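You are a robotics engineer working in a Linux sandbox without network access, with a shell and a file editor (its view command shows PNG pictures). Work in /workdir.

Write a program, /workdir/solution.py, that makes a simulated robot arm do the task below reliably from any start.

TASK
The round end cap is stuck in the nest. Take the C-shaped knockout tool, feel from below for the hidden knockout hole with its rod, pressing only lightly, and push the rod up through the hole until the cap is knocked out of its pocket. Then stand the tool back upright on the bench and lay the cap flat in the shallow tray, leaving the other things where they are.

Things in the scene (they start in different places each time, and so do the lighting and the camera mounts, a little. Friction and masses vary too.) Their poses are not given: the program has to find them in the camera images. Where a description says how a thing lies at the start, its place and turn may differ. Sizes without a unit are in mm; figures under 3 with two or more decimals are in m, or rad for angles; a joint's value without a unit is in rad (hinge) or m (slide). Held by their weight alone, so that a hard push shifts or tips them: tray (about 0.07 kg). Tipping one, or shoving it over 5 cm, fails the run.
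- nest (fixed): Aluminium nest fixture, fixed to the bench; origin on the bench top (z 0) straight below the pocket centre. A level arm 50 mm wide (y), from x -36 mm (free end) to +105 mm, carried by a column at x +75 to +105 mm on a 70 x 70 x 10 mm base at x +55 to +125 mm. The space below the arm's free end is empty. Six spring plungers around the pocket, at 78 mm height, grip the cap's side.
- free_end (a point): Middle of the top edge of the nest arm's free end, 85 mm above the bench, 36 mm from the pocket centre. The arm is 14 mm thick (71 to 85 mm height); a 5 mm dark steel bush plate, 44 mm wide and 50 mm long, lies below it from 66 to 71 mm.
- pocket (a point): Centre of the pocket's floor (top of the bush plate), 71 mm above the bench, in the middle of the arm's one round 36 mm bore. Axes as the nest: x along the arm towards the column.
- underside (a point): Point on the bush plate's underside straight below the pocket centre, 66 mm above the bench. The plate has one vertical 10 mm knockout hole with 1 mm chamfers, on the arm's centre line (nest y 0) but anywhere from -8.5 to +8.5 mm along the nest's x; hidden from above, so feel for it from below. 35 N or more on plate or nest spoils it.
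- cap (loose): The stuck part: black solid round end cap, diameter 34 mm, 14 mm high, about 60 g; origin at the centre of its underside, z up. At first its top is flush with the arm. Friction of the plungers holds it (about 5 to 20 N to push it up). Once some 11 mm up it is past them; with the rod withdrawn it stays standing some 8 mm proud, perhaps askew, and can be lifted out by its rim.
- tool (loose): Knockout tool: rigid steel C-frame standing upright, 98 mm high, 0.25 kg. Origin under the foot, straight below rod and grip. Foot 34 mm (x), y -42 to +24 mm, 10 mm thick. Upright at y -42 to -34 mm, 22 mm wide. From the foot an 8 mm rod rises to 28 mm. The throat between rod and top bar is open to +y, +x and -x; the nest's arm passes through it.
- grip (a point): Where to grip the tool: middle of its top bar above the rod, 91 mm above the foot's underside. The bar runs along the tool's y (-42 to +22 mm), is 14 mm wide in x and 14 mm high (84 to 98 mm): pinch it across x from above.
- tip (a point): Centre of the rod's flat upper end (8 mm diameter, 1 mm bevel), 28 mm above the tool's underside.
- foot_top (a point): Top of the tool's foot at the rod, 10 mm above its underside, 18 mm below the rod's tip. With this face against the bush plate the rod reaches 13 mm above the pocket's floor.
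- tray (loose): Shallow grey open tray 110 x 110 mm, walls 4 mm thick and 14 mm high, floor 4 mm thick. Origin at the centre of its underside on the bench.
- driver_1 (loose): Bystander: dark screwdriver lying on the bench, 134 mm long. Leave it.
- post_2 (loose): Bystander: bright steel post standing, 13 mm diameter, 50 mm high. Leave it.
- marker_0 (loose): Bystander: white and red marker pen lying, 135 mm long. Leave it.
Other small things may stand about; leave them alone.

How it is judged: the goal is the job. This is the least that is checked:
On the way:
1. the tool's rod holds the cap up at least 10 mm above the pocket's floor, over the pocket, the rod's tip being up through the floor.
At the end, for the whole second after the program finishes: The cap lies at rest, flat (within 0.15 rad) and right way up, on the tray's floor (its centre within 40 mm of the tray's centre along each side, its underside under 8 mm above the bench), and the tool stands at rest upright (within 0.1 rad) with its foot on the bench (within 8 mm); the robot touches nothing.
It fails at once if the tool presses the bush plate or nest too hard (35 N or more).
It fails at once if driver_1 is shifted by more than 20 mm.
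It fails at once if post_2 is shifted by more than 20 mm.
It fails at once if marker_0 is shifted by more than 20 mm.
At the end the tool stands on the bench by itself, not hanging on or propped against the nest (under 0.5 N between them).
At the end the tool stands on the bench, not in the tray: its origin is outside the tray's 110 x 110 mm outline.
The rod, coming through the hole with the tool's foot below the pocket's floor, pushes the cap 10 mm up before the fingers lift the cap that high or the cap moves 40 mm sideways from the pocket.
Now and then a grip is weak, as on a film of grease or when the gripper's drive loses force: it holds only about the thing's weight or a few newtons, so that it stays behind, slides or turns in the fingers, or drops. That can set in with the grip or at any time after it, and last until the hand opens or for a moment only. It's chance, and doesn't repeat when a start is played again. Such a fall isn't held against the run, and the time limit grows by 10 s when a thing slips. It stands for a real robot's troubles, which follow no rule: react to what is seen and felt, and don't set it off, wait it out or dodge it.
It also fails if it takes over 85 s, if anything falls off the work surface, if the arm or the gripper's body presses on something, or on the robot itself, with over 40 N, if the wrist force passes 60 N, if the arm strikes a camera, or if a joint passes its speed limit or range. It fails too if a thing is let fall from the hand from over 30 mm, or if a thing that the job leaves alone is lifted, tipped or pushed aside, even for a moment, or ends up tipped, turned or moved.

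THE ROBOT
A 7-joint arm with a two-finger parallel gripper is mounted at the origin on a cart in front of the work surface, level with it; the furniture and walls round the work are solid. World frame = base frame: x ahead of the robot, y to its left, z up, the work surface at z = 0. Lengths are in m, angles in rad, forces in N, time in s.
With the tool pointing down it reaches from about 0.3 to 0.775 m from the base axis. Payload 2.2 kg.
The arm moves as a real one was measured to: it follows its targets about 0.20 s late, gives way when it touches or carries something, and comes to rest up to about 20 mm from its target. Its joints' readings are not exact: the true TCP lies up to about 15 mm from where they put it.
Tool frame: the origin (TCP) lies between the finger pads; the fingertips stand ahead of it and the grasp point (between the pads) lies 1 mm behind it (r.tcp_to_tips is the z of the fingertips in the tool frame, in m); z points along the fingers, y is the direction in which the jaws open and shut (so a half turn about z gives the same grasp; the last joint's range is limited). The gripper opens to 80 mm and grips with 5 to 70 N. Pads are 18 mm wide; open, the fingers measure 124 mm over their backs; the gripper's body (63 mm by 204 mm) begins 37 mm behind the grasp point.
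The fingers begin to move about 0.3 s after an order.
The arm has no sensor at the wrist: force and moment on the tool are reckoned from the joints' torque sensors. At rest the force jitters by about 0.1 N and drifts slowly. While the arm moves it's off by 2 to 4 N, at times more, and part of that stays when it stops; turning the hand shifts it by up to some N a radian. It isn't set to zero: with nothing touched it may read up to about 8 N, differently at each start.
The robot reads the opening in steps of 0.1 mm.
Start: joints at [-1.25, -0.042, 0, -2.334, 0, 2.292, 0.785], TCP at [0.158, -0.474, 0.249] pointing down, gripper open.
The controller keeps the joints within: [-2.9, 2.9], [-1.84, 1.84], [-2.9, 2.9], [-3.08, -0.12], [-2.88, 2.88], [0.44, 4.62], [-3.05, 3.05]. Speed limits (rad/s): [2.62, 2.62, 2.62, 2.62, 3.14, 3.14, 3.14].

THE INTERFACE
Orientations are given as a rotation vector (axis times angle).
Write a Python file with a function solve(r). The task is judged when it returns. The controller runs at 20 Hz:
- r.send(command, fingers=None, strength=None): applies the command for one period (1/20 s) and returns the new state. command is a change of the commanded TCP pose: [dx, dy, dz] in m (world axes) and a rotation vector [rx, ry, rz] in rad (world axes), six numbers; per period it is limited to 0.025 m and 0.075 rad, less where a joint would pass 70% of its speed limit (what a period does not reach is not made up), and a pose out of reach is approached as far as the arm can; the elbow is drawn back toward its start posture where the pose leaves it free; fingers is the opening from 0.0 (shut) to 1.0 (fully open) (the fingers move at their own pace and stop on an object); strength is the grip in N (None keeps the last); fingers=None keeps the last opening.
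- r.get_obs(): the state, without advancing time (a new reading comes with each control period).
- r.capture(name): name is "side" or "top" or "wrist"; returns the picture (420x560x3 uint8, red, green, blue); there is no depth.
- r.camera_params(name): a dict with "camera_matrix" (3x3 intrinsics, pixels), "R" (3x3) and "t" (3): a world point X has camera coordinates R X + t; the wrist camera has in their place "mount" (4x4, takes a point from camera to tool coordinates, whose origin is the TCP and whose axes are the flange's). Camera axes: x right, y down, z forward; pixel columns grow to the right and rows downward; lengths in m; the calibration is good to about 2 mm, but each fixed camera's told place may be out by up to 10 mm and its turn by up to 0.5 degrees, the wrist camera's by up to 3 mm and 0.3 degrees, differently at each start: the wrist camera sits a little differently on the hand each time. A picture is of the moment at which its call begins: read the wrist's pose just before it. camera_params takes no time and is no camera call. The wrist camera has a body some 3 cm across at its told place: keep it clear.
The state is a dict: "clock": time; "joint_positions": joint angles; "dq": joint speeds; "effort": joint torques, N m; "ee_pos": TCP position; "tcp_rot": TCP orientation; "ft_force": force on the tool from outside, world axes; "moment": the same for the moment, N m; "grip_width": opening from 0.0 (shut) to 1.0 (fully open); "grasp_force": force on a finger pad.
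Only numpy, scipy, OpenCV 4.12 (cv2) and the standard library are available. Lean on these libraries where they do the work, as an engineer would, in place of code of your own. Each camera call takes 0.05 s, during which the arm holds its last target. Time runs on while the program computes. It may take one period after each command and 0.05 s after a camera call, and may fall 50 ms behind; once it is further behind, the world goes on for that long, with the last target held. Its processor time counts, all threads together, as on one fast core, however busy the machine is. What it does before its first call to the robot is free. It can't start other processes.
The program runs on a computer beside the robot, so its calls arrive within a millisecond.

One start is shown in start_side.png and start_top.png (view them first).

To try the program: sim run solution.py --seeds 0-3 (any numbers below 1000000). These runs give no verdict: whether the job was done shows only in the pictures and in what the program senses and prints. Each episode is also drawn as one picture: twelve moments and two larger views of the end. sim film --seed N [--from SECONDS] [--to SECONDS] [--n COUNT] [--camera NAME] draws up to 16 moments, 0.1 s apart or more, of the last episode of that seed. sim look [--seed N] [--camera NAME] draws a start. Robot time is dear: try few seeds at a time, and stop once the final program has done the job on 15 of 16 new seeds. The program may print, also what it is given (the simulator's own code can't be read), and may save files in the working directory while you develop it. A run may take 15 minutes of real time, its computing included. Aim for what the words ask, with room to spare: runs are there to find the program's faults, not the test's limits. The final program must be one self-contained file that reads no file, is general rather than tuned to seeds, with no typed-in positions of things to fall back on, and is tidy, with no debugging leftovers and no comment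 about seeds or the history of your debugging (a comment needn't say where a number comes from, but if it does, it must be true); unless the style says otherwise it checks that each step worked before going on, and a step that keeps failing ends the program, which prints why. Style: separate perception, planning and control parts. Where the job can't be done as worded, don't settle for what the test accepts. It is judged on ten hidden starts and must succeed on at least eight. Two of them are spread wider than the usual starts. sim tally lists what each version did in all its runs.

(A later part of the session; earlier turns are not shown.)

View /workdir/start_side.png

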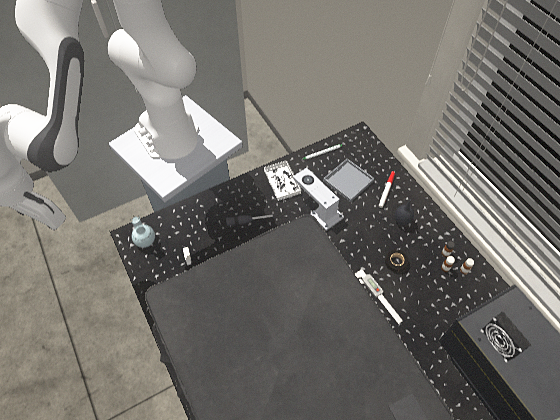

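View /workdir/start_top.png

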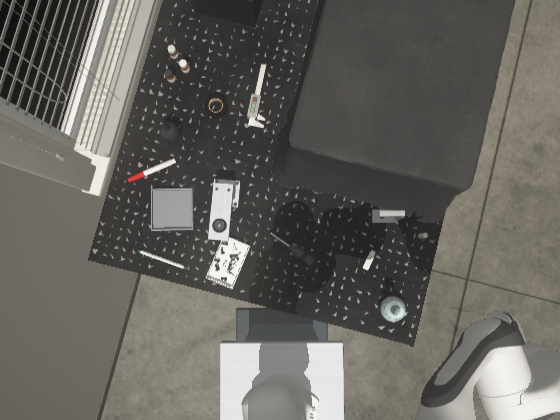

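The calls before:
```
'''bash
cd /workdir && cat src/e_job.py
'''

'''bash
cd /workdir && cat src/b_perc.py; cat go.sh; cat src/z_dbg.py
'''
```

```text

# ======================================================================================
# The job
# ======================================================================================

class Job:
    """Works through the steps, checks each, and recovers when one fails."""
    TRIES = 4
    STILL_HELD = 0.4        # least share of the held tool's outline
    CAP_OPENING = 44 * MM   # clear of the cap, yet with both fingertips over the nest's arm
    TOOL_GRIP, CAP_GRIP = 70.0, 35.0

    def __init__(self, robot):
        self.arm, self.cameras = Arm(robot), Cameras(robot)
        self.bench = self.nest = self.tray = self.tool = self.tool_home = None
        self.held = None            # the tool's pose in the hand, while it is held
        self.cap_near = None        # where the cap was last known to be, once it has been lifted
        self.cap_axis = None        # in the hand's frame, while it is held
        self.cap_grip = None        # the hand's pose on taking it, until it is lifted clear
        self.jaw_offset = 0.0       # where the wrist camera sees the middle of the jaws
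        self.nest_measured = self.cap_knocked = self.tool_stood = self.cap_laid = False

    def run(self):
        failures = Counter()
        while step := self.next_step():
            if self.attempt(step):
                continue
            failures[step.__name__] += 1
            self.recover()
            if failures[step.__name__] >= self.TRIES:
                self.report(f"giving up, {step.__name__} failed {self.TRIES} times")
                return
        self.report("done")

    def report(self, message):
        print(f"{self.arm.clock:.1f} s: {message}")

    def attempt(self, step):
        try:
            step()
        except StepFailed as reason:
            self.report(f"{step.__name__} failed: {reason}")
            return False
        return True

    def next_step(self):
        for done, step in ((self.bench, self.survey), (self.nest_measured, self.measure_nest),
                           (self.cap_knocked, self.knock_cap_out),
                           (self.tool_stood, self.stand_tool), (self.cap_laid, self.lay_cap)):
            if not done:
                return step
        return None

    def recover(self):
        """Put down what is poorly held, and raise the hand. A cap that is already on its way
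        stays in the hand."""
        self.arm.stop()
        self.arm.watch_pads = False
        if self.tool_stood and self.arm.grip_width and self.cap_grip is not None:
            self.attempt(self.put_cap_back)
        for put_down in (self.park_tool, self.lower_tool):
            if self.held is not None and self.arm.grip_width:
                self.attempt(put_down)
                self.arm.stop()
        if self.held is not None:
            tool, self.held = self.arm.pose @ self.held, None
            self.tool = pose((*tool[:2, 3], self.nest[2, 3]), yaw_of(tool))
            self.arm.release(JAW_SPAN)
        elif not self.arm.grip_width:
            self.arm.release(self.CAP_OPENING if self.tool_stood else JAW_SPAN)
        self.attempt(self.raise_hand)

    def raise_hand(self):
        rise = max(0.16 - self.arm.target[2, 3], 5 * MM)
        self.arm.move(raised(self.arm.target, rise), speed=0.15, max_force=25.0)

    # ---- looking ---------------------------------------------------------------------

    def survey(self):
        view = self.cameras.overhead()
        found = {}
        for name, model, yaws in (("tray", TRAY, np.pi / 2), ("nest", NEST, 2 * np.pi),
                                  ("tool", TOOL, np.pi)):
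            taken = [(T[:2, 3], 60 * MM) for T in found.values()]
            if "nest" in found:
                taken.append((apply(found["nest"], [0.08, 0, 0])[:2], 50 * MM))
            score, found[name] = find_on_bench(view, model, yaws, taken)
            if score < 0.75:
                raise StepFailed(f"the overhead camera does not show the {name}")
        self.tray, self.nest, self.tool = found["tray"], found["nest"], found["tool"]
        self.bench = BenchMap(view, self.tool, self.nest, self.tray)

    def measure_nest(self):
        """See the nest from close by, and carry its offset over to the rest of the survey."""
        hover = pose(self.nest[:3, 3], yaw_of(self.nest)) @ hand_down((-0.015, 0, 0.18), np.pi)
        if last_joint(self.arm.pose) > -1:
            self.arm.move(*plan_first_swing(self.arm.target, hover), speed=0.3)
        else:
            self.arm.move(hover)
        self.arm.settle(3 * MM)
        share, nest = locate(self.cameras.wrist()[0], NEST, self.nest, 40 * MM)
        if share < OUTLINE_SEEN:
            raise StepFailed("the wrist camera does not show the nest")
        self.bench.shift = nest[:3, 3] - self.nest[:3, 3]
        self.tool, self.tray = (shifted(T, self.bench.shift) for T in (self.tool, self.tray))
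        self.nest, self.nest_measured = nest, True

    def refine_nest(self, view, hand, spread=3 * MM):
        """Update the nest's pose, which drifts a little with the arm's posture."""
        if self.held is not None:
            view = view.without(TOOL.shapes(hand @ self.held))
        share, nest = fit_outline(view, NEST, self.nest, (spread, spread, spread, 0.01, 0.01, 0.02))
        if share > OUTLINE_SEEN:
            self.nest = nest
        return share > OUTLINE_SEEN

    def sight_tool(self, view, reach, turn):
        """The tool near its last known pose, either way round: (share confirmed, pose)."""
        view, guesses = view.around(self.nest), (self.tool, end_for_end(self.tool))
        sighting = best(locate(view, TOOL, guess, reach, turn) for guess in guesses)
        if sighting[0] < 0.75:
            yaws = np.linspace(-turn, turn, 5 if turn else 1)
            guesses = [raised(T, dz) for guess in guesses for T in turned(guess, yaws)
                       for dz in (0, 6 * MM)]
            sighting = best([sighting, locate_by_edges(view, TOOL, guesses, min(reach, 30 * MM))])
        return sighting

    def find_tool(self):
        """Hover over where the tool should stand and measure its pose."""
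        self.travel(plan_hover(self.tool))
        self.arm.settle(3 * MM)
        view = self.cameras.wrist()[0]
        for reach, turn in ((35 * MM, 0.2), (80 * MM, 0.8)):
            share, tool = self.sight_tool(view, reach, turn)
            if share > OUTLINE_SEEN:
                self.tool = tool
                return
        raise StepFailed("the tool is not standing where it was last seen")

    def check_grip(self):
        """Fails if the tool has shifted in the hand. Returns the view and the hand's pose."""
        view, hand = self.cameras.wrist()
        share, _, slipped = locate_held_tool(view.around(self.nest), hand @ self.held)
        if share < self.STILL_HELD or slipped:
            raise StepFailed("the tool has shifted in the fingers")
        return view, hand

    def measure_grip(self):
        """Update the tool's pose in the hand; False if it is not seen there."""
        view, hand = self.cameras.wrist()
        view = view.around(self.nest)
        share, tool, _ = locate_held_tool(view, hand @ self.held)
        if share < 0.7:
            share, tool = best([(share, tool)] + [locate_held_tool(view, T)[:2] for T in
                                                  turned(hand @ self.held, (-0.2, -0.1, 0.1, 0.2))])
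        if share > self.STILL_HELD:
            self.held = inv(hand) @ tool
        return share > self.STILL_HELD

    # ---- the tool --------------------------------------------------------------------

    def travel(self, goal, speed=0.25):
        self.arm.move(*plan_transfer(self.bench, self.arm.target, goal), speed=speed)

    def carry(self, *tool_poses, speed, max_force=14.0):
        self.arm.move(*(T @ inv(self.held) for T in tool_poses), speed=speed, max_force=max_force)

    @property
    def held_tool(self):
        return self.arm.target @ self.held

    def close_on_tool(self, grip, width):
        """Go down to a planned grip, correcting it from close by, and close the fingers."""
        self.arm.set_fingers(JAW_SPAN)
        self.arm.move(raised(grip, 28 * MM), speed=0.15)
        self.arm.settle(1.5 * MM)
        share, tool = self.sight_tool(self.cameras.wrist()[0], 6 * MM, 0.0)
        if share > OUTLINE_SEEN:
            before = self.tool if tool[:3, 0] @ self.tool[:3, 0] > 0 else end_for_end(self.tool)
            self.tool, grip = tool, tool @ inv(before) @ grip
        if abs(apply(inv(self.nest), grip[:3, 3])[1]) < 88 * MM:
            lowest = apply(self.nest, [0, 0, NEST_TOP])[2] + FINGERTIP + 4.5 * MM
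            grip = raised(grip, max(0.0, lowest - grip[2, 3]))
        self.arm.move(raised(grip, 20 * MM), grip, speed=0.05, max_force=7.0)
        if self.arm.settle() > 4 * MM:
            raise StepFailed("the hand cannot get to the tool")
        self.tool_stood = False
        self.arm.grasp(width, self.TOOL_GRIP)
        self.held = inv(self.arm.pose) @ self.tool

    def take_tool(self):
        self.find_tool()
        grip = plan_tool_grip(self.bench, self.tool)
        if grip is None:
            self.turn_tool()
            self.find_tool()
            grip = plan_tool_grip(self.bench, self.tool)
        if grip is None:
            raise StepFailed("the tool faces a way that the hand cannot turn to")
        self.close_on_tool(grip, TOOL_LENGTH)
        if self.tool_home is None:
            self.tool_home = self.tool
        height = apply(self.tool, TOOL_BAR)[2]
        self.arm.move(raised(self.arm.target, 12 * MM), speed=0.06)
        self.arm.settle(2 * MM, 0.5)
        if not self.measure_grip() or apply(self.arm.pose @ self.held, TOOL_BAR)[2] < height + 8 * MM:
            raise StepFailed("the tool stayed behind")
        self.jaw_offset = np.clip(apply(self.held, TOOL_BAR)[1], -3 * MM, 3 * MM)

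    def turn_tool(self):
        """Turn the tool where it stands."""
        grip, turn = plan_turning_grip(self.bench, self.tool)
        self.arm.move(raised(grip, 75 * MM))
        self.close_on_tool(grip, 14 * MM)
        lifted = raised(self.arm.target, 8 * MM)
        self.arm.move(lifted, *turned(lifted, [turn]), speed=0.05)
        self.set_tool_down(self.tool[2, 3])

    def set_tool_down(self, bench_z):
        self.arm.move(raised(self.arm.target, bench_z + 7 * MM - self.held_tool[2, 3]),
                      speed=0.08, max_force=8.0)
        self.arm.settle(2 * MM, 0.4)
        self.lower_tool(22 * MM, speed=0.015)

    def lower_tool(self, travel=80 * MM, speed=0.025):
        """Lower the tool until it rests on something, let go and rise clear of it."""
        if not self.arm.touch(-travel, speed):
            raise StepFailed("the tool did not come to rest")
        self.tool, self.held = self.arm.pose @ self.held, None
        self.arm.release(JAW_SPAN)
        self.arm.move(raised(self.arm.target, 40 * MM), speed=0.12)

    def withdraw(self):
        """Draw the rod down and take the tool off the nest's arm."""
        self.arm.hold(0.25)
        tool = self.held_tool
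        x, y, z = apply(inv(self.nest), tool[:3, 3])
        if z > ENTRY_HEIGHT + 2 * MM:
            self.arm.move(raised(self.arm.target, ENTRY_HEIGHT - z), speed=0.04, max_force=25.0)
        way_in = plan_doorway(self.bench, self.nest, tool, self.held, self.tool_home[:3, 3])
        self.carry(working_pose(self.nest, tool, x, y), *way_in[::-1], speed=0.07)

    def carry_across(self, goal):
        """Carry the tool over the open bench to a pose at entry height, or above it."""
        tool = self.held_tool
        start = pose((*tool[:2, 3], goal[2, 3]), yaw_of(tool))
        self.arm.move(*plan_carry(self.bench, start, goal, self.held), speed=0.13)
        self.arm.settle(3 * MM, 0.3)
        self.check_grip()

    def park_tool(self):
        """Stand a poorly held tool where it was just lifted from, or on the nearest clear patch."""
        self.arm.hold(0.15)
        if not self.measure_grip():
            self.arm.hold(0.3)
        if np.linalg.norm((self.held_tool - self.tool)[:3, 3]) < 15 * MM:
            self.lower_tool()
            return
        if is_at_nest(self.nest, self.held_tool):
            self.withdraw()
        spot = plan_parking(self.bench, self.nest, self.held_tool, self.held, self.nest[2, 3])
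        self.carry(raised(spot, self.held_tool[2, 3] - spot[2, 3]), speed=0.08)
        self.set_tool_down(spot[2, 3])

    def knock_cap_out(self):
        self.take_tool()
        tool = self.held_tool
        if not is_at_nest(self.nest, tool):
            way_in = plan_doorway(self.bench, self.nest, tool, self.held, tool[:3, 3])
            self.carry_across(way_in[0])
            self.carry(*way_in, speed=0.1, max_force=8.0)
            self.arm.settle(2 * MM, 0.5)
            if not self.refine_nest(*self.check_grip()):
                raise StepFailed("the nest is not seen beside the tool")
            self.measure_grip()
        first_x = -HOLE_RANGE + MM
        self.carry(working_pose(self.nest, tool, first_x), speed=0.07, max_force=8.0)
        self.arm.settle(1.5 * MM, 0.5)
        self.refine_nest(*self.check_grip(), spread=1.5 * MM)
        self.carry(working_pose(self.nest, tool, first_x, z=ENTRY_HEIGHT + 2 * MM), speed=0.03)
        self.arm.settle(0.7 * MM, 0.6)

        rod = Rod(self.arm, self.nest, self.held, self.check_grip)
        rod.find_hole()
        rod.push_cap()
        rod.hold_up()
        view, hand = self.check_grip()
        share, cap = locate_cap_in_nest(view.without(TOOL.shapes(hand @ self.held)[1:]), self.nest)
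        if share > CAP_SEEN:
            lift = apply(inv(self.nest), cap[:3, 3])[2] - POCKET_FLOOR
            if lift < 10 * MM:
                raise StepFailed(f"the cap is only {lift / MM:.1f} mm up")
            self.report(f"the rod holds the cap {lift / MM:.1f} mm up")
        else:
            self.report("the rod is all the way up, but the cap is not clearly seen")
        self.cap_knocked = True
        self.arm.stop()

    def tool_stands_clear(self):
        near_nest = np.abs(apply(inv(self.nest) @ self.tool, FOOT)[:, 1]).min() < 45 * MM
        in_tray = np.abs(apply(inv(self.tray), self.tool[:3, 3])[:2]).max() < 70 * MM
        on_bench = tilt_of(self.tool) < 0.07 and self.tool[2, 3] < self.tool_home[2, 3] + 6 * MM
        return on_bench and not near_nest and not in_tray

    def stand_tool(self):
        if self.held is None:
            self.find_tool()
            if self.tool_stands_clear():
                self.tool_stood = True
                return
            self.take_tool()
        if is_at_nest(self.nest, self.held_tool):
            self.withdraw()
            self.check_grip()
        self.carry_across(raised(self.tool_home, ENTRY_HEIGHT))
        self.set_tool_down(self.tool_home[2, 3])
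        self.arm.settle(3 * MM, 0.3)
        share, tool = self.sight_tool(self.cameras.wrist()[0], 10 * MM, 0.1)
        if share < OUTLINE_SEEN:
            raise StepFailed("the tool is not seen standing")
        self.tool = tool
        if not self.tool_stands_clear():
            raise StepFailed("the tool does not stand clear and upright")
        self.report("the tool stands on the bench")
        self.tool_stood = True

    # ---- the cap ---------------------------------------------------------------------

    def close_on_cap(self, hand, surface_z, clearance):
        """Feel for the surface round the cap with open fingertips, and grasp just above it."""
        hand = hand @ pose((0, -self.jaw_offset, 0))
        above = raised(hand, surface_z + FINGERTIP + 7 * MM - hand[2, 3])
        self.arm.move(raised(above, 30 * MM), speed=0.12)
        self.arm.settle(1.5 * MM, 0.5)
        self.arm.move(above, speed=0.05, max_force=7.0)
        self.arm.settle(1 * MM, 0.4)
        if not self.arm.touch(-16 * MM, speed=0.012):
            raise StepFailed("the fingertips found no surface beside the cap")
        self.arm.move(raised(self.arm.target, clearance), speed=0.02)
        self.arm.grasp(2 * CAP_RADIUS, self.CAP_GRIP)
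        self.arm.stop()

    def find_cap_in_nest(self):
        self.travel(self.nest @ hand_down((0, 0, NEST_TOP + 55 * MM), np.pi))
        self.arm.settle(2 * MM)
        view, hand = self.cameras.wrist()
        self.refine_nest(view, hand)
        share, cap = locate_cap_in_nest(view, self.nest)
        return cap if share > CAP_SEEN else None

    def find_loose_cap(self, near):
        """Look on the bench, the tray and the nest round where the cap was last known to be."""
        middle = (near + self.nest[:3, 3]) / 2
        spot = pose((*middle[:2], self.nest[2, 3]), np.arctan2(middle[1], middle[0]))
        self.arm.move(raised(self.arm.target, 0.25 - self.arm.target[2, 3]))
        for outwards in (-0.04, -0.16, 0.08):
            below = spot @ pose((outwards, 0, 0))
            self.arm.move(below @ hand_down((0, 0, 0.26), np.pi))
            self.arm.settle(3 * MM)
            view = self.cameras.wrist()[0]
            share, cap = best(locate_flat_cap(view, apply(below, [0, 0, z]), 0.24) for z in (0, NEST_TOP))
            if share > CAP_SEEN:
                return cap
        raise StepFailed("the cap is not seen right way up")

    def lies_in_tray(self, cap):
        offset = apply(inv(self.tray), cap[:3, 3])
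        return np.abs(offset[:2]).max() < 33 * MM and offset[2] < 30 * MM

    def lay_cap(self):
        if not self.arm.grip_width:
            self.take_cap()
        if not self.cap_laid:
            try:
                self.place_cap()
            finally:
                self.cap_near = self.arm.pose[:3, 3]

    def take_cap(self):
        self.arm.set_fingers(self.CAP_OPENING)
        near = self.nest[:3, 3] if self.cap_near is None else self.cap_near
        cap = self.find_cap_in_nest() if np.linalg.norm((near - self.nest[:3, 3])[:2]) < 0.06 else None
        if cap is not None and apply(inv(self.nest) @ cap, [0, 0, CAP_HEIGHT])[2] < NEST_TOP + 4.5 * MM:
            self.cap_knocked = False
            raise StepFailed("the cap has gone back into the pocket")
        if cap is None:
            cap = self.find_loose_cap(near)
            if self.lies_in_tray(cap):
                self.cap_laid = True
                return
        if cap[2, 3] > self.nest[2, 3] + NEST_TOP / 2:
            self.close_on_cap(plan_pocket_hand(self.nest, cap), self.nest[2, 3] + NEST_TOP, 0.7 * MM)
        else:
            hand = plan_low_hand(self.bench, [cap[:3, 3]], self.arm.target)
            self.arm.move(raised(hand, 0.13))
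            self.arm.settle(2 * MM)
            share, closer = locate_flat_cap(self.cameras.wrist()[0], cap[:3, 3], 20 * MM)
            if share > CAP_SEEN:
                hand, cap = shifted(hand, (closer - cap)[:3, 3]), closer
            self.close_on_cap(hand, cap[2, 3] + TRAY_FLOOR / 2, 3 * MM)
        self.cap_axis, self.cap_grip = self.arm.pose[:3, :3].T @ cap[:3, 2], self.arm.pose

    def put_cap_back(self):
        self.arm.hold(0.25)
        self.arm.touch(self.cap_grip[2, 3] - self.arm.target[2, 3] - MM, speed=0.02, force=2.0)
        self.arm.release(self.CAP_OPENING)

    def place_cap(self):
        height = self.nest[2, 3] + NEST_TOP + 33 * MM
        self.arm.move(raised(self.arm.target, height - self.arm.target[2, 3]), speed=0.06,
                      max_force=20.0)
        self.cap_grip, self.arm.watch_pads = None, False    # now the tray is the place to put it down
        offsets = [(0, 0)] + [xy for xy in product((-12, 0, 12), repeat=2) if any(xy)]
        spots = [apply(self.tray, [x * MM, y * MM, 0]) for x, y in offsets]
        hand = plan_low_hand(self.bench, spots, self.arm.target)
        self.arm.move(raised(hand, height - hand[2, 3]), speed=0.18)
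        self.arm.settle(3 * MM, 0.5)
        share, tray = locate(self.cameras.wrist()[0].around(self.nest), TRAY, self.tray, 25 * MM)
        if share > 0.45:
            hand, self.tray = shifted(hand, tray[:3, 3] - self.tray[:3, 3]), tray
        leaning = plan_levelling(hand, self.cap_axis)
        self.arm.move(raised(leaning, 70 * MM), raised(leaning, TRAY_FLOOR + FINGERTIP + 23 * MM),
                      speed=0.1, max_force=8.0)
        self.arm.settle(2 * MM, 0.4)
        if not self.arm.touch(-32 * MM, force=2.5):
            raise StepFailed("the cap did not reach the tray's floor")
        self.arm.release(self.CAP_OPENING)
        self.arm.move(raised(self.arm.target, 30 * MM), raised(hand, 0.11), speed=0.12)
        self.arm.settle(3 * MM, 0.4)
        share, cap = locate_flat_cap(self.cameras.wrist()[0], apply(self.tray, [0, 0, TRAY_FLOOR]), 45 * MM)
        if share < CAP_SEEN or not self.lies_in_tray(cap):
            raise StepFailed("the cap is not seen lying in the tray")
        off_centre = np.linalg.norm((cap - self.tray)[:2, 3])
        self.report(f"the cap lies in the tray, {off_centre / MM:.0f} mm from its centre")
        self.cap_laid = True


def solve(r):
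    Job(r).run()
```

```text

# ======================================================================================
# Perception
# ======================================================================================

OUTLINE_SEEN = 0.55     # least share of an outline that counts as a sighting
CAP_SEEN = 0.78         # the same for the cap


def sample(image, pixels, outside=0.0):
    at = np.moveaxis(pixels[..., ::-1], -1, 0)
    return ndimage.map_coordinates(image, at, order=1, cval=outside, output=np.float32)


class View:
    """One picture, the pose of its camera, and what is known to be in the way."""

    def __init__(self, image, K, camera):
        self.K, self.camera, self.to_camera = K, camera, inv(camera)
        self.grey = cv2.cvtColor(image, cv2.COLOR_RGB2GRAY).astype(np.float32)
        self.bench_level = float(np.percentile(self.grey[60:-60:3, 100:-100:3], 35))
        self.hidden = self.mask([])
        self.backdrop, self.backdrop_top = self.hidden, -np.inf

    def project(self, points):
        p = apply(self.to_camera, points) @ self.K.T
        return p[..., :2] / np.maximum(p[..., 2:], 0.01)

    def on_plane(self, pixel, z):
        """The point at height z that is seen at a pixel."""
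        ray = self.camera[:3, :3] @ np.linalg.solve(self.K, [pixel[0], pixel[1], 1.0])
        return self.camera[:3, 3] + ray * (z - self.camera[2, 3]) / ray[2]

    def scale_at(self, points):
        """Pixels per metre."""
        return self.K[0, 0] / np.maximum(apply(self.to_camera, points)[..., 2], 0.01)

    def mask(self, shapes, origin=(0, 0), size=None):
        """The pixels covered by convex shapes, in the picture or in a window of it."""
        canvas = np.zeros(self.grey.shape if size is None else size[::-1], np.uint8)
        for points in shapes:
            hull = cv2.convexHull(np.round((self.project(points) - origin) * 16).astype(np.int32))
            cv2.fillConvexPoly(canvas, hull, 1, shift=4)
        return canvas

    def window(self, points, margin):
        """Top left corner and size of a window round some points."""
        pixels = self.project(points)
        origin = np.floor(pixels.min(0)).astype(int) - margin
        return origin, np.minimum(np.ceil(pixels.max(0)).astype(int) + margin - origin, 900)

    def without(self, shapes):
        """The same view, with what these shapes cover set aside."""
        other = copy(self)
        other.hidden = self.hidden | self.mask(shapes)
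        return other

    def around(self, nest):
        """The same view, knowing that the nest hides what is below it and backs what is above."""
        other = copy(self)
        other.backdrop = self.mask(NEST.shapes(nest))
        other.backdrop_top = apply(nest, [0, 0, NEST_TOP - 3 * MM])[2]
        return other

    def brightness(self, shine, speck_px):
        """0 on the bench, 1 where `shine` times as bright, with small specks removed."""
        plain = cv2.medianBlur(self.grey.astype(np.uint8), speck_px).astype(np.float32)
        out = np.clip((plain / self.bench_level - 1.25) / (shine - 1.25), 0, 1)
        out[(self.hidden | self.backdrop) > 0] = 0.5
        return out

    def normals(self, T, points, along, across):
        """Unit normals in the picture of edges that run `along`, on the side of `across`."""
        pixels = self.project(apply(T, points))
        tangent = self.project(apply(T, points + along * MM)) - pixels
        normals = tangent[:, ::-1] * [1, -1] / (np.linalg.norm(tangent, axis=1)[:, None] + 1e-9)
        side = np.sum(normals * (self.project(apply(T, points + across)) - pixels), axis=1)
        return normals * np.sign(side)[:, None]


def balanced(light, dark):
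    """A kernel that gives the mean over one mask less the mean over another."""
    return (light / max(light.sum(), 1) - dark / max(dark.sum(), 1)).astype(np.float32)


def surroundings(mask, margin):
    return cv2.dilate(mask, np.ones((2 * margin + 1,) * 2, np.uint8)) - mask


@dataclass
class BoxModel:
    """A bright thing made of boxes, in its own frame."""
    boxes: list
    height: float           # the height at which most of its outline is seen
    rounding: float = 0.0   # radius of the boxes' edges
    shine: float = 2.0      # roughly how many times brighter than the bench it is
    bore: float = None      # radius of a dark disc about the z axis, at `height`

    def shapes(self, T):
        return [apply(T, corners(b)) for b in self.boxes]

    def template(self, view, T):
        """A kernel that scores 1 on this outline, and its top left corner in the picture."""
        margin = max(3, int(8 * MM * view.scale_at(T[:3, 3])))
        window = view.window(np.vstack(self.shapes(T)), margin)
        inside = view.mask(self.shapes(T), *window)
        if not self.bore:
            return balanced(inside, surroundings(inside, margin)), window[0]
        disc, collar = (view.mask([apply(T, ring(radius, self.height))], *window)
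                        for radius in (self.bore, self.bore + 6 * MM))
        return (balanced(inside & ~disc, surroundings(inside, margin))
                + balanced(collar & ~disc, disc)) / 2, window[0]

    def edges(self, view, T):
        """Points of the visible outline, their normals towards the dark side, how many pixels
        further out the rounded edge lies, and whether either side may be the darker."""
        eye = apply(inv(T), view.camera[:3, 3])
        points, along, outward = [], [], []
        for b in self.boxes:
            core = b + np.array([[1], [-1]]) * self.rounding
            facing = np.array([eye < core[0], eye > core[1]])
            for k, side_i, side_j in product(range(3), (0, 1), (0, 1)):
                i, j = (k + 1) % 3, (k + 2) % 3
                if facing[side_i, i] == facing[side_j, j]:
                    continue
                count = max(2, int((core[1, k] - core[0, k]) / (2 * MM)))
                edge = np.zeros((count, 3))
                edge[:, k] = np.linspace(core[0, k] + MM, core[1, k] - MM, count)
                edge[:, i], edge[:, j] = core[side_i, i], core[side_j, j]
                points.append(edge)
                along.append(np.tile(np.eye(3)[k], (count, 1)))
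                outward.append(0.1 * (edge - core.mean(0)))
        points = np.vstack(points)
        normals = view.normals(T, points, np.vstack(along), np.vstack(outward))
        world = apply(T, points)
        pixels, offsets = view.project(world), self.rounding * view.scale_at(world)
        probes = (pixels + normals * (offsets * 1.5 + 3)[:, None], pixels - 3 * normals)
        keep = sample(view.mask(self.shapes(T)), probes[0], outside=1) < 0.5
        keep &= sum(sample(view.hidden, p, outside=1) for p in probes) == 0
        backed = sum(sample(view.backdrop, p) for p in probes) > 0
        keep &= ~backed | (world[:, 2] > view.backdrop_top)
        return points[keep], normals[keep], offsets[keep], backed[keep]


@dataclass
class CapModel:
    """The black cap, with a grey disc and a bright dot on top; in a nest, its rim shows too."""
    nest: np.ndarray = None
    height = CAP_HEIGHT / 2
    DISC, DOT, CORE, ROUNDING = 12.3 * MM, 3 * MM, 15.7 * MM, 1 * MM

    def template(self, view, T):
        body = apply(T, np.vstack([ring(CAP_RADIUS, 0), ring(CAP_RADIUS, CAP_HEIGHT)]))
        margin = max(2, int(3 * MM * view.scale_at(T[:3, 3])))
        window = view.window(body, margin)
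        inside = view.mask([body], *window)
        disc, dot = (view.mask([apply(T, ring(r, CAP_HEIGHT))], *window) * self.top_seen(view, T)
                     for r in (self.DISC, self.DOT))
        rim = inside & ~disc
        kernel = balanced(surroundings(inside, margin), rim)
        if disc.any():
            kernel = 0.7 * kernel + 0.3 * balanced(disc, rim) + 0.15 * balanced(dot, disc)
        return kernel, window[0]

    @staticmethod
    def top_seen(view, T):
        eye = apply(inv(T), view.camera[:3, 3]) - [0, 0, CAP_HEIGHT]
        return int(eye[2] > 0.12 * np.linalg.norm(eye))

    def edges(self, view, T):
        parts = []      # points, direction of the edge, direction of its dark side, offset

        def add(points, along, across, offset):
            parts.append((points, *(np.broadcast_to(v, points.shape) for v in (along, across)),
                          np.full((len(points), 1), offset)))

        up = np.array([0, 0, 1.0])
        for radius, count in ((self.DISC, 40), (self.DOT, 14)) * self.top_seen(view, T):
            radial = ring(1.0, 0.0, count)
            add(ring(radius, CAP_HEIGHT + 0.2 * MM, count), np.cross(up, radial), radial, 0.0)
        if self.nest is not None:
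            eye, radial = apply(inv(T), view.camera[:3, 3]), ring(1.0, 0.0, 60)
            near = radial @ eye > CAP_RADIUS
            low, high = self.ROUNDING, CAP_HEIGHT - self.ROUNDING
            for z, inward, face_seen in ((low, up, eye[2] < 0), (high, -up, eye[2] > CAP_HEIGHT)):
                rim = radial[near != face_seen]
                add(rim * self.CORE + z * up, np.cross(up, rim), inward - rim, -self.ROUNDING)
            for side in (-1, 1):
                angle = side * np.arccos(min(1, CAP_RADIUS / np.hypot(*eye[:2])))
                flank = pose(yaw=np.arctan2(eye[1], eye[0]) + angle)[:3, 0]
                add(flank * self.CORE + np.linspace(low, high, 7)[:, None] * up, up, -flank,
                    -self.ROUNDING)
        if not parts:
            return np.zeros((0, 3)), np.zeros((0, 2)), np.zeros(0), np.zeros(0, bool)
        points, along, across, offsets = map(np.vstack, zip(*parts))
        world = apply(T, points)
        pixels = view.project(world)
        keep = sample(view.hidden, pixels, outside=1) == 0
        if self.nest is not None:
            mouth = view.mask([apply(self.nest, ring(NEST.bore - 2 * MM, NEST_TOP))])
            keep &= (apply(inv(self.nest), world)[:, 2] > NEST_TOP - 2 * MM) | (sample(mouth, pixels) > 0.9)
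        normals = view.normals(T, points, along, across * MM)
        offsets = offsets[:, 0] * view.scale_at(world)
        return points[keep], normals[keep], offsets[keep], np.zeros(keep.sum(), bool)


TOOL = BoxModel([box((-17, 17), (-42, 24), (0, 10)), box((-11, 11), (-42, -34), (8, 85)),
                 box((-7, 7), (-42, 22), (84, 98))], height=60 * MM, rounding=1.5 * MM)
NEST = BoxModel([box((-36, 105), (-25, 25), (71, 85)), box((75, 105), (-25, 25), (10, 71)),
                 box((55, 125), (-35, 35), (0, 10))], height=NEST_TOP, shine=3.2, bore=18 * MM)
TRAY = BoxModel([box((-55, 55), (-55, 55), (0, 14))], height=10 * MM, rounding=1.0 * MM)


def match_outline(view, bright, model, guesses, reach):
    """Slide the outline of each guessed pose by up to `reach`; returns the best (score, pose)."""
    best = (-np.inf, guesses[0])
    for T in guesses:
        anchor = apply(T, [0, 0, model.height])
        kernel, origin = model.template(view, T)
        slack = int(reach * view.scale_at(anchor)) + 1
        shift = np.float32([[1, 0, slack - origin[0]], [0, 1, slack - origin[1]]])
        size = (kernel.shape[1] + 2 * slack, kernel.shape[0] + 2 * slack)
        window = cv2.warpAffine(bright, shift, size, flags=cv2.INTER_NEAREST, borderValue=0.5)
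        _, score, _, at = cv2.minMaxLoc(cv2.matchTemplate(window, kernel, cv2.TM_CCORR))
        if score > best[0]:
            found = view.on_plane(view.project(anchor) + np.array(at) - slack, anchor[2])
            best = (score, shifted(T, found - anchor))
    return best


def find_edges(view, pixels, normals, either, reach):
    """Distance along each normal to the best bright-to-dark edge, and whether there is one."""
    steps = np.arange(-reach - 2, reach + 2.1, 0.5)
    profile = sample(view.grey, pixels[:, None] + steps[:, None] * normals[:, None])
    drop = profile[:, :-4] - profile[:, 4:]
    drop[either] = np.abs(drop[either])
    contrast = drop / (profile[:, :-4] + profile[:, 4:] + 10)
    at = steps[2:-2]
    peak = (np.minimum(contrast, 0.45) * (1 - 0.5 * (at / (reach + 1)) ** 2)).argmax(1)
    weights = np.maximum(drop, 0) ** 2 * (np.abs(at - at[peak][:, None]) <= 1.5) + 1e-9
    return (weights * at).sum(1) / weights.sum(1), contrast[np.arange(len(peak)), peak] > 0.05


def fit_outline(view, model, guess, spread, reaches=(8, 5, 3, 2)):
    """Refine a pose on the picture's edges. `spread` is the guess's uncertainty in x, y, z and
    about these axes. Returns the share of the outline that is confirmed, and the pose."""
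    T, share = guess, 0.0
    for reach in reaches:
        points, normals, offsets, either = model.edges(view, T)
        if len(points) < 12:
            return 0.0, guess
        pixels = view.project(apply(T, points))
        distance, found = find_edges(view, pixels + normals * offsets[:, None], normals, either, reach)
        slopes = np.stack([np.sum(normals * (view.project(apply(moved(T, d), points)) - pixels), 1)
                           for d in np.eye(6) * 1e-4], 1) / 1e-4
        prior, step = np.diag(1 / np.asarray(spread)), np.zeros(6)
        pull = prior @ step_between(T, guess)
        for width in (reach, reach / 2, max(reach / 4, 0.6), max(reach / 4, 0.6)):
            w = 0.5 * found / np.sqrt(1 + ((distance - slopes @ step) / width) ** 4)
            step = np.linalg.lstsq(np.vstack([slopes * w[:, None], prior]),
                                   np.r_[distance * w, pull], rcond=None)[0]
        T = moved(T, step)
        share = float(np.mean(found & (np.abs(distance - slopes @ step) < 1.2)))
    return share, T


def best(sightings):
    return max(sightings, key=lambda sighting: sighting[0], default=(0.0, None))


def find_on_bench(view, model, yaw_range, not_near=()):
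    """Search a whole overhead picture for an upright model within the arm's reach."""
    bright = view.brightness(model.shine, 3)
    small = cv2.resize(bright, None, fx=0.5, fy=0.5, interpolation=cv2.INTER_AREA)
    below = view.camera[:3, 3] * [1, 1, 0]
    anchor = view.project(below + [0, 0, model.height])
    yaws = np.arange(0, yaw_range, np.radians(15))
    main_part = replace(model, boxes=model.boxes[:1])
    scores = []
    for yaw in yaws:
        kernel, origin = main_part.template(view, pose(below, yaw))
        kernel = 4 * cv2.resize(kernel, None, fx=0.5, fy=0.5, interpolation=cv2.INTER_AREA)
        centre = np.clip((anchor - origin) / 2, 0, np.array(kernel.shape[::-1]) - 1).astype(int)
        scores.append(cv2.filter2D(small, -1, kernel, anchor=tuple(map(int, centre))))
    score, best_yaw = np.max(scores, 0), yaws[np.argmax(scores, 0)]
    rows, cols = np.nonzero((score == ndimage.maximum_filter(score, 11)) & (score > 0.25))
    sightings = []
    for i in np.argsort(-score[rows, cols]):
        xy = view.on_plane((2 * cols[i] + 0.5, 2 * rows[i] + 0.5), model.height)[:2]
        in_reach = 0.25 < np.hypot(*xy) < 0.82 and xy[0] > 0.1
        if not in_reach or any(np.linalg.norm(xy - at) < radius for at, radius in not_near):
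            continue
        start = pose((*xy, 0), best_yaw[rows[i], cols[i]])
        turns = [turn + flip for turn in (-0.2, -0.1, 0, 0.1, 0.2) for flip in (0, np.pi)]
        match, T = match_outline(view, bright, model, turned(start, turns), 25 * MM)
        share, T = fit_outline(view, model, T, (0.01, 0.01, 1e-5, 1e-5, 1e-5, 0.2), (2, 2))
        sightings.append((match + 0.5 * share, T))
        if len(sightings) == 6:
            break
    return best(sightings)


def locate(view, model, guess, reach, turn=0.1):
    """Find a model in a close picture, within `reach` and `turn` of a guessed pose.
    Returns the share of its outline that is confirmed, and the pose."""
    bright = view.brightness(model.shine, 7)
    yaws = np.linspace(-turn, turn, 1 + 2 * round(turn / 0.1))
    _, T = match_outline(view, bright, model, turned(guess, yaws), reach)
    if reach > 20 * MM:
        _, T = match_outline(view, bright, model, turned(T, (-0.05, 0, 0.05)), 10 * MM)
    return fit_outline(view, model, T, (0.01, 0.01, 0.008, 0.02, 0.02, 0.1), (14, 10, 6, 4, 3, 2))


def locate_by_edges(view, model, guesses, reach):
    """Like `locate`, by the direction of edges alone, for a thing that is dim or half hidden."""
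    smooth = cv2.GaussianBlur(np.log(view.grey + 5), (0, 0), 1.5)
    slope = np.stack(np.gradient(smooth)[::-1], -1)
    slope /= np.linalg.norm(slope, axis=-1, keepdims=True) + 0.02
    sightings = []
    for T in guesses:
        points, normals, offsets, either = model.edges(view, T)
        if len(points) < 12:
            continue
        anchor = apply(T, points.mean(0))
        slack = int(reach * view.scale_at(anchor))
        shifts = np.mgrid[-slack:slack + 1:2, -slack:slack + 1:2].reshape(2, -1).T
        pixels = np.round(view.project(apply(T, points)) + normals * offsets[:, None]).astype(int)
        at = np.clip(pixels + shifts[:, None], 0, np.array(smooth.shape[::-1]) - 1)
        agreement = -np.sum(slope[at[..., 1], at[..., 0]] * normals, -1)
        score = (np.where(either, np.abs(agreement), np.maximum(agreement, 0)) ** 2).mean(1)
        found = view.on_plane(view.project(anchor) + shifts[score.argmax()], anchor[2])
        sightings.append((score.max(), shifted(T, found - anchor)))
    sightings.sort(key=lambda sighting: -sighting[0])
    return best(fit_outline(view, model, T, (0.005, 0.005, 0.005, 0.05, 0.1, 0.1), (8, 6, 4, 3, 2))
                for _, T in sightings[:4])


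def locate_held_tool(view, expected):
    """The tool in the fingers, where it may have slid or swung. Returns the share of its outline
    that is confirmed, its pose, and whether that differs from the expected one."""
    spread = (0.003, 0.0015, 0.004, 0.015, 0.08, 0.06)
    share, tool = fit_outline(view, TOOL, expected, spread)
    if share < 0.8:
        guesses = [raised(expected, -drop * MM) for drop in (3, 6, 10)]
        guesses += [expected @ rigid(TOOL_BAR, (0, swing, 0)) @ pose(-TOOL_BAR) for swing in (-0.12, 0.12)]
        other_share, other = best(fit_outline(view, TOOL, T, spread) for T in guesses)
        if other_share > share + 0.08:
            share, tool = other_share, other
    points, normals, *_ = TOOL.edges(view, expected)
    motion = view.project(apply(tool, points)) - view.project(apply(expected, points))
    pixels = np.percentile(np.r_[0, np.abs(np.sum(motion * normals, 1))], 92)
    sag = (apply(expected, TOOL_BAR) - apply(tool, TOOL_BAR))[2]
    return share, tool, pixels > 5 or (pixels > 2.5 and sag > 1.8 * MM)


def locate_cap_in_nest(view, nest):
    """The cap in or on the pocket, however askew. Returns the share confirmed, and its pose."""
    model = CapModel(nest)
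    bright = np.log(view.grey + 5) / 2
    sightings = []
    for pitch, roll in product(np.radians(np.arange(-75, 76, 15)), np.radians([-20, 0, 20])):
        guess = nest @ rigid((0, 0, NEST_TOP + 2 * MM), (roll, pitch, 0)) @ pose((0, 0, -model.height))
        sightings.append(match_outline(view, bright, model, [guess], 12 * MM))
    sightings.sort(key=lambda sighting: -sighting[0])
    return best(fit_outline(view, model, T, (0.005, 0.005, 0.006, 0.3, 0.3, 0.3), (7, 5, 4, 3, 2))
                for _, T in sightings[:4])


def locate_flat_cap(view, near, reach):
    """The cap lying right way up within `reach` of a point of the surface under it.
    Returns the share of its markings that is confirmed, and its pose."""
    model, half, size = CapModel(), 15, int(reach / MM)
    r = np.hypot(*np.mgrid[-half:half + 1, -half:half + 1]) * MM
    pattern = np.log(np.select([r < model.DOT, r < model.DISC], [170, 80], 30)).astype(np.float32)
    grid = np.moveaxis(np.mgrid[-half - size:half + size + 1, -half - size:half + size + 1], 0, -1)
    plane = np.dstack([grid * MM, np.zeros(grid.shape[:2])]) + near
    patch = np.log(sample(view.grey, view.project(plane + [0, 0, CAP_HEIGHT]), view.bench_level) + 5)
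    score = cv2.matchTemplate(patch, pattern, cv2.TM_CCOEFF_NORMED, mask=np.float32(r <= half * MM))
    score[~(np.abs(score) <= 1)] = 0
    peaks = np.argwhere((score == ndimage.maximum_filter(score, 15)) & (score > 0.45))
    peaks = sorted(peaks, key=lambda at: -score[tuple(at)])[:8]
    return best(fit_outline(view, model, pose(plane[row + half, col + half]),
                            (0.003, 0.003, 0.003, 0.05, 0.05, 0.05), (3, 2, 2)) for row, col in peaks)


class BenchMap:
    """What covers the bench, from an overhead picture: its speckle is missing under bulky things.

    Each layer holds the depth inside such things' outlines (negative outside):
    "bulky": anything large; "dark": the large dark things, which leaves out the floor;
    "clutter": anything at all that the tool should not be stood on;
    "stout": bright things thicker than a speck, which may be standing up.
    """
    CELL, CORNER, SHAPE = 4 * MM, np.array([0.0, -0.8]), (250, 400)

    def __init__(self, view, tool, nest, tray):
        self.shift = np.zeros(3)        # from the picture's coordinates to the arm's
        cells = np.moveaxis(np.indices(self.SHAPE), 0, -1) * self.CELL + self.CORNER
        ground = np.dstack([cells, np.zeros(self.SHAPE)])
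        pixels = view.project(ground)

        def on_ground(mask):
            return sample(mask.astype(np.uint8), pixels) > 0.3

        def grown(mask):
            return ndimage.distance_transform_edt(~mask) * self.CELL < 24 * MM

        grey = view.grey.astype(np.uint8)
        background = cv2.medianBlur(grey, 9).astype(np.float32)
        dark = background < 1.7 * view.bench_level
        specks = dark & (view.grey > 1.5 * background + 8)
        tool_mask = cv2.dilate(view.mask(TOOL.shapes(tool)), np.ones((7, 7), np.uint8)) > 0
        known = view.mask(TRAY.shapes(tray) + NEST.shapes(nest)) > 0
        to_speck = ndimage.distance_transform_edt(~(specks | tool_mask | known))
        bare = sample(to_speck, pixels, outside=100) / view.scale_at(ground) > 28 * MM
        bulky = grown(bare) | on_ground(view.mask([p * [1, 1, 0] for p in NEST.shapes(nest)]))

        _, labels, stats, _ = cv2.connectedComponentsWithStats(specks.astype(np.uint8))
        streaks = specks & (stats[:, 2:4].max(1) > 11)[labels]
        small = (streaks | (cv2.medianBlur(grey, 7) > 1.3 * view.bench_level)) & ~tool_mask
        stout = ndimage.binary_opening(cv2.medianBlur(grey, 5) > 1.8 * cv2.medianBlur(grey, 21),
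                                       np.ones((2, 2)))
        stout &= cv2.dilate(np.uint8(known | tool_mask), np.ones((5, 5), np.uint8)) == 0
        self.layers = {
            "stout": self.depths(on_ground(stout)),
            "bulky": self.depths(bulky),
            "dark": self.depths(grown(ndimage.binary_opening(bare & on_ground(dark), np.ones((7, 7))))),
            "clutter": self.depths(bulky | on_ground(small | known))}

    def depths(self, covered):
        distance = ndimage.distance_transform_edt
        return self.CELL * (distance(covered) - distance(~covered))

    def depth(self, layer, points):
        at = ((np.asarray(points) - self.shift)[:, :2] - self.CORNER) / self.CELL
        return ndimage.map_coordinates(self.layers[layer], at.T, order=1, mode="nearest")


class Cameras:
    """Turns the robot's pictures into views."""

    def __init__(self, robot):
        self.robot = robot

    def overhead(self):
        params = self.robot.camera_params("top")
        to_camera = pose(params["t"])
        to_camera[:3, :3] = params["R"]
        return View(self.robot.capture("top"), params["camera_matrix"], inv(to_camera))

    def wrist(self):
        """The wrist camera's view without the fingers, and the hand's pose at that moment."""
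        params, state = self.robot.camera_params("wrist"), self.robot.get_obs()
        hand = rigid(state["ee_pos"], state["tcp_rot"])
        view = View(self.robot.capture("wrist"), params["camera_matrix"], hand @ params["mount"])
        fingers = finger_shapes(state["grip_width"] * JAW_SPAN)
        return view.without([apply(hand, f) for f in fingers]), hand

#!/bin/bash
# usage: go.sh seeds [faultfile]
cd /workdir; cat src/[a-e]_*.py > solution.py; cat solution.py src/z_dbg.py $2 > dbg.py
sim run dbg.py --seeds $1 > d/out.txt; awk '/^seed [0-9]+:/{s=$2; gsub(":","",s)} /^ *key/{system("mv d/k"$2".pkl d/r"s".pkl"); next} !/printed:|drawn, pic/{sub(/peaks \(.*limit\)/,"peaks");print}' d/out.txt

import pickle
np.set_printoptions(suppress=True,linewidth=200,precision=1)
FAULT=None
def solve(r):
    log=[];shots=[];g=globals();out=[]
    def P(*a): print('%.1f'%job.arm.clock,*a)
    class R:
        def __getattr__(s,n): return getattr(r,n)
        def capture(s,n):
            s.img=r.capture(n);return s.img
        def send(s,c,**k):
            if FAULT: k=FAULT(job,k,stack) or k
            if len(log)==1550: dump()
            o=r.send(c,**k); log.append(dict(o,target=job.arm.target,trim=job.arm.trim.copy(),tag=stack[-1] if stack else '',cmd=c,rod=(rods[-1].tip,rods[-1].load,pushes[-1]) if rods and stack and stack[-1] in ('find_hole','push_cap','hold_up') else None)); return o
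    rr=R();job=Job(rr);stack=[];rods=[];pushes=[0];notes=[]
    ow=Cameras.wrist
    def w(s):
        v,h=ow(s);shots.append([rr.img,v.K,v.camera,v.hidden,[]]);return v,h
    Cameras.wrist=w
    def hook(name,fn):
        o=g[name]
        def f(*a,**k):
            x=o(*a,**k);fn(x,*a);return x
        g[name]=f
    def note(n,T,t):
        if T is not None: shots[-1][4].append((n,T))
        notes.append('#%d %s'%(len(shots)-1,t))
    nm=lambda m:{id(TOOL):'TOOL',id(NEST):'NEST',id(TRAY):'TRAY'}.get(id(m),'?')
    hook('locate',lambda x,v,m,T,*a:note(nm(m),x[1],'%s %.2f d%.1f'%(nm(m)[:2],x[0],np.linalg.norm((x[1]-T)[:3,3])*1e3)))
    hook('locate_by_edges',lambda x,*a:note('TOOL',x[1],'E%.2f'%x[0]))
    hook('plan_carry',lambda x,b,s,g_,h:notes.append('carry z %.0f'%((x[0]@h)[2,3]*1e3)))
    hook('locate_held_tool',lambda x,*a:note('TOOL',x[1],'H%.2f%s'%(x[0],'!'*int(x[2]))))
    hook('locate_flat_cap',lambda x,*a:note('CAP',x[1],'flat %.2f %s'%(x[0],x[1] is not None and apply(inv(job.tray),x[1][:3,3])*1e3)))
    hook('locate_cap_in_nest',lambda x,v,n:note('CAP',x[1],'cap %.2f %s tilt %s'%(x[0],apply(inv(n),x[1][:3,3])*1e3-[0,0,71],np.degrees(np.arcsin((inv(n)@x[1])[:2,2])))))
    orf=Job.refine_nest
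    def rf(s,*a,**k):
        n=s.nest;x=orf(s,*a,**k);note('NEST',s.nest,'N%s%s'%('' if x else 'x',apply(inv(n),s.nest[:3,3])*1e3));return x
    Job.refine_nest=rf
    key=int(abs(r.camera_params('top')['t'][0])*1e9)%1000000;print('key',key)
    def dump(): pickle.dump((log,shots),open(f'd/k{key}.pkl','wb'))
    og=plan_tool_grip
    def pg(b,t):
        h=og(b,t)
        if h is not None: notes.append('tool %s yaw %.2f skew %.2f lean %.2f crowd %.1f q7 %.2f'%(t[:3,3]*1e3,yaw_of(t),wrap(2*(yaw_of(h)-yaw_of(t)))/2,np.arccos(min(1,-h[:3,2]@t[:3,2])),crowding(b,h),last_joint(h)))
        return h
    g['plan_tool_grip']=pg
    ot=Arm.tick
    def tk(s,t,push=None,**k):
        pushes[-1]=push;return ot(s,t,push=push,**k)
    Arm.tick=tk
    oo=Arm.touch
    def tc(s,tr,*a,**k):
        z=s.pose[2,3];x=oo(s,tr,*a,**k);notes.append('touch %s %.1f'%(x,(s.pose[2,3]-z)*1e3));return x
    Arm.touch=tc
    def wrapm(C,n):
        o=getattr(C,n)
        def m(s,*a,**k):
            stack.append(n)
            if C is Rod: rods.append(s)
            i=len(log)
            try: return o(s,*a,**k)
            finally:
                stack.pop()
                if C is Rod: notes.append('err %.1f'%(s.height_error*1e3));notes.append('tip %s maxload %.1f maxff %.1f'%(s.tip*1e3,max([0]+[x['rod'][1] for x in log[i:] if x['rod']]),max([0]+[x['rod'][2] or 0 for x in log[i:] if x['rod']])))
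                if n=='take_tool' and job.held is not None: notes.append('w %.1f held yaw %.2f q7 %.2f'%(job.arm.opening*1e3,wrap(2*yaw_of(job.held))/2,job.arm.state['joint_positions'][6]))
                if n=='close_on_cap': notes.append('w %.1f'%(job.arm.opening*1e3))
                P(n,'; '.join(notes));notes.clear()
        m.__name__=n;setattr(C,n,m)
    for n in 'measure_nest take_tool turn_tool knock_cap_out stand_tool park_tool recover close_on_cap lay_cap'.split(): wrapm(Job,n)
    for n in ('find_hole','push_cap','hold_up'): wrapm(Rod,n)
    try: job.run()
    finally:
        dump()
```

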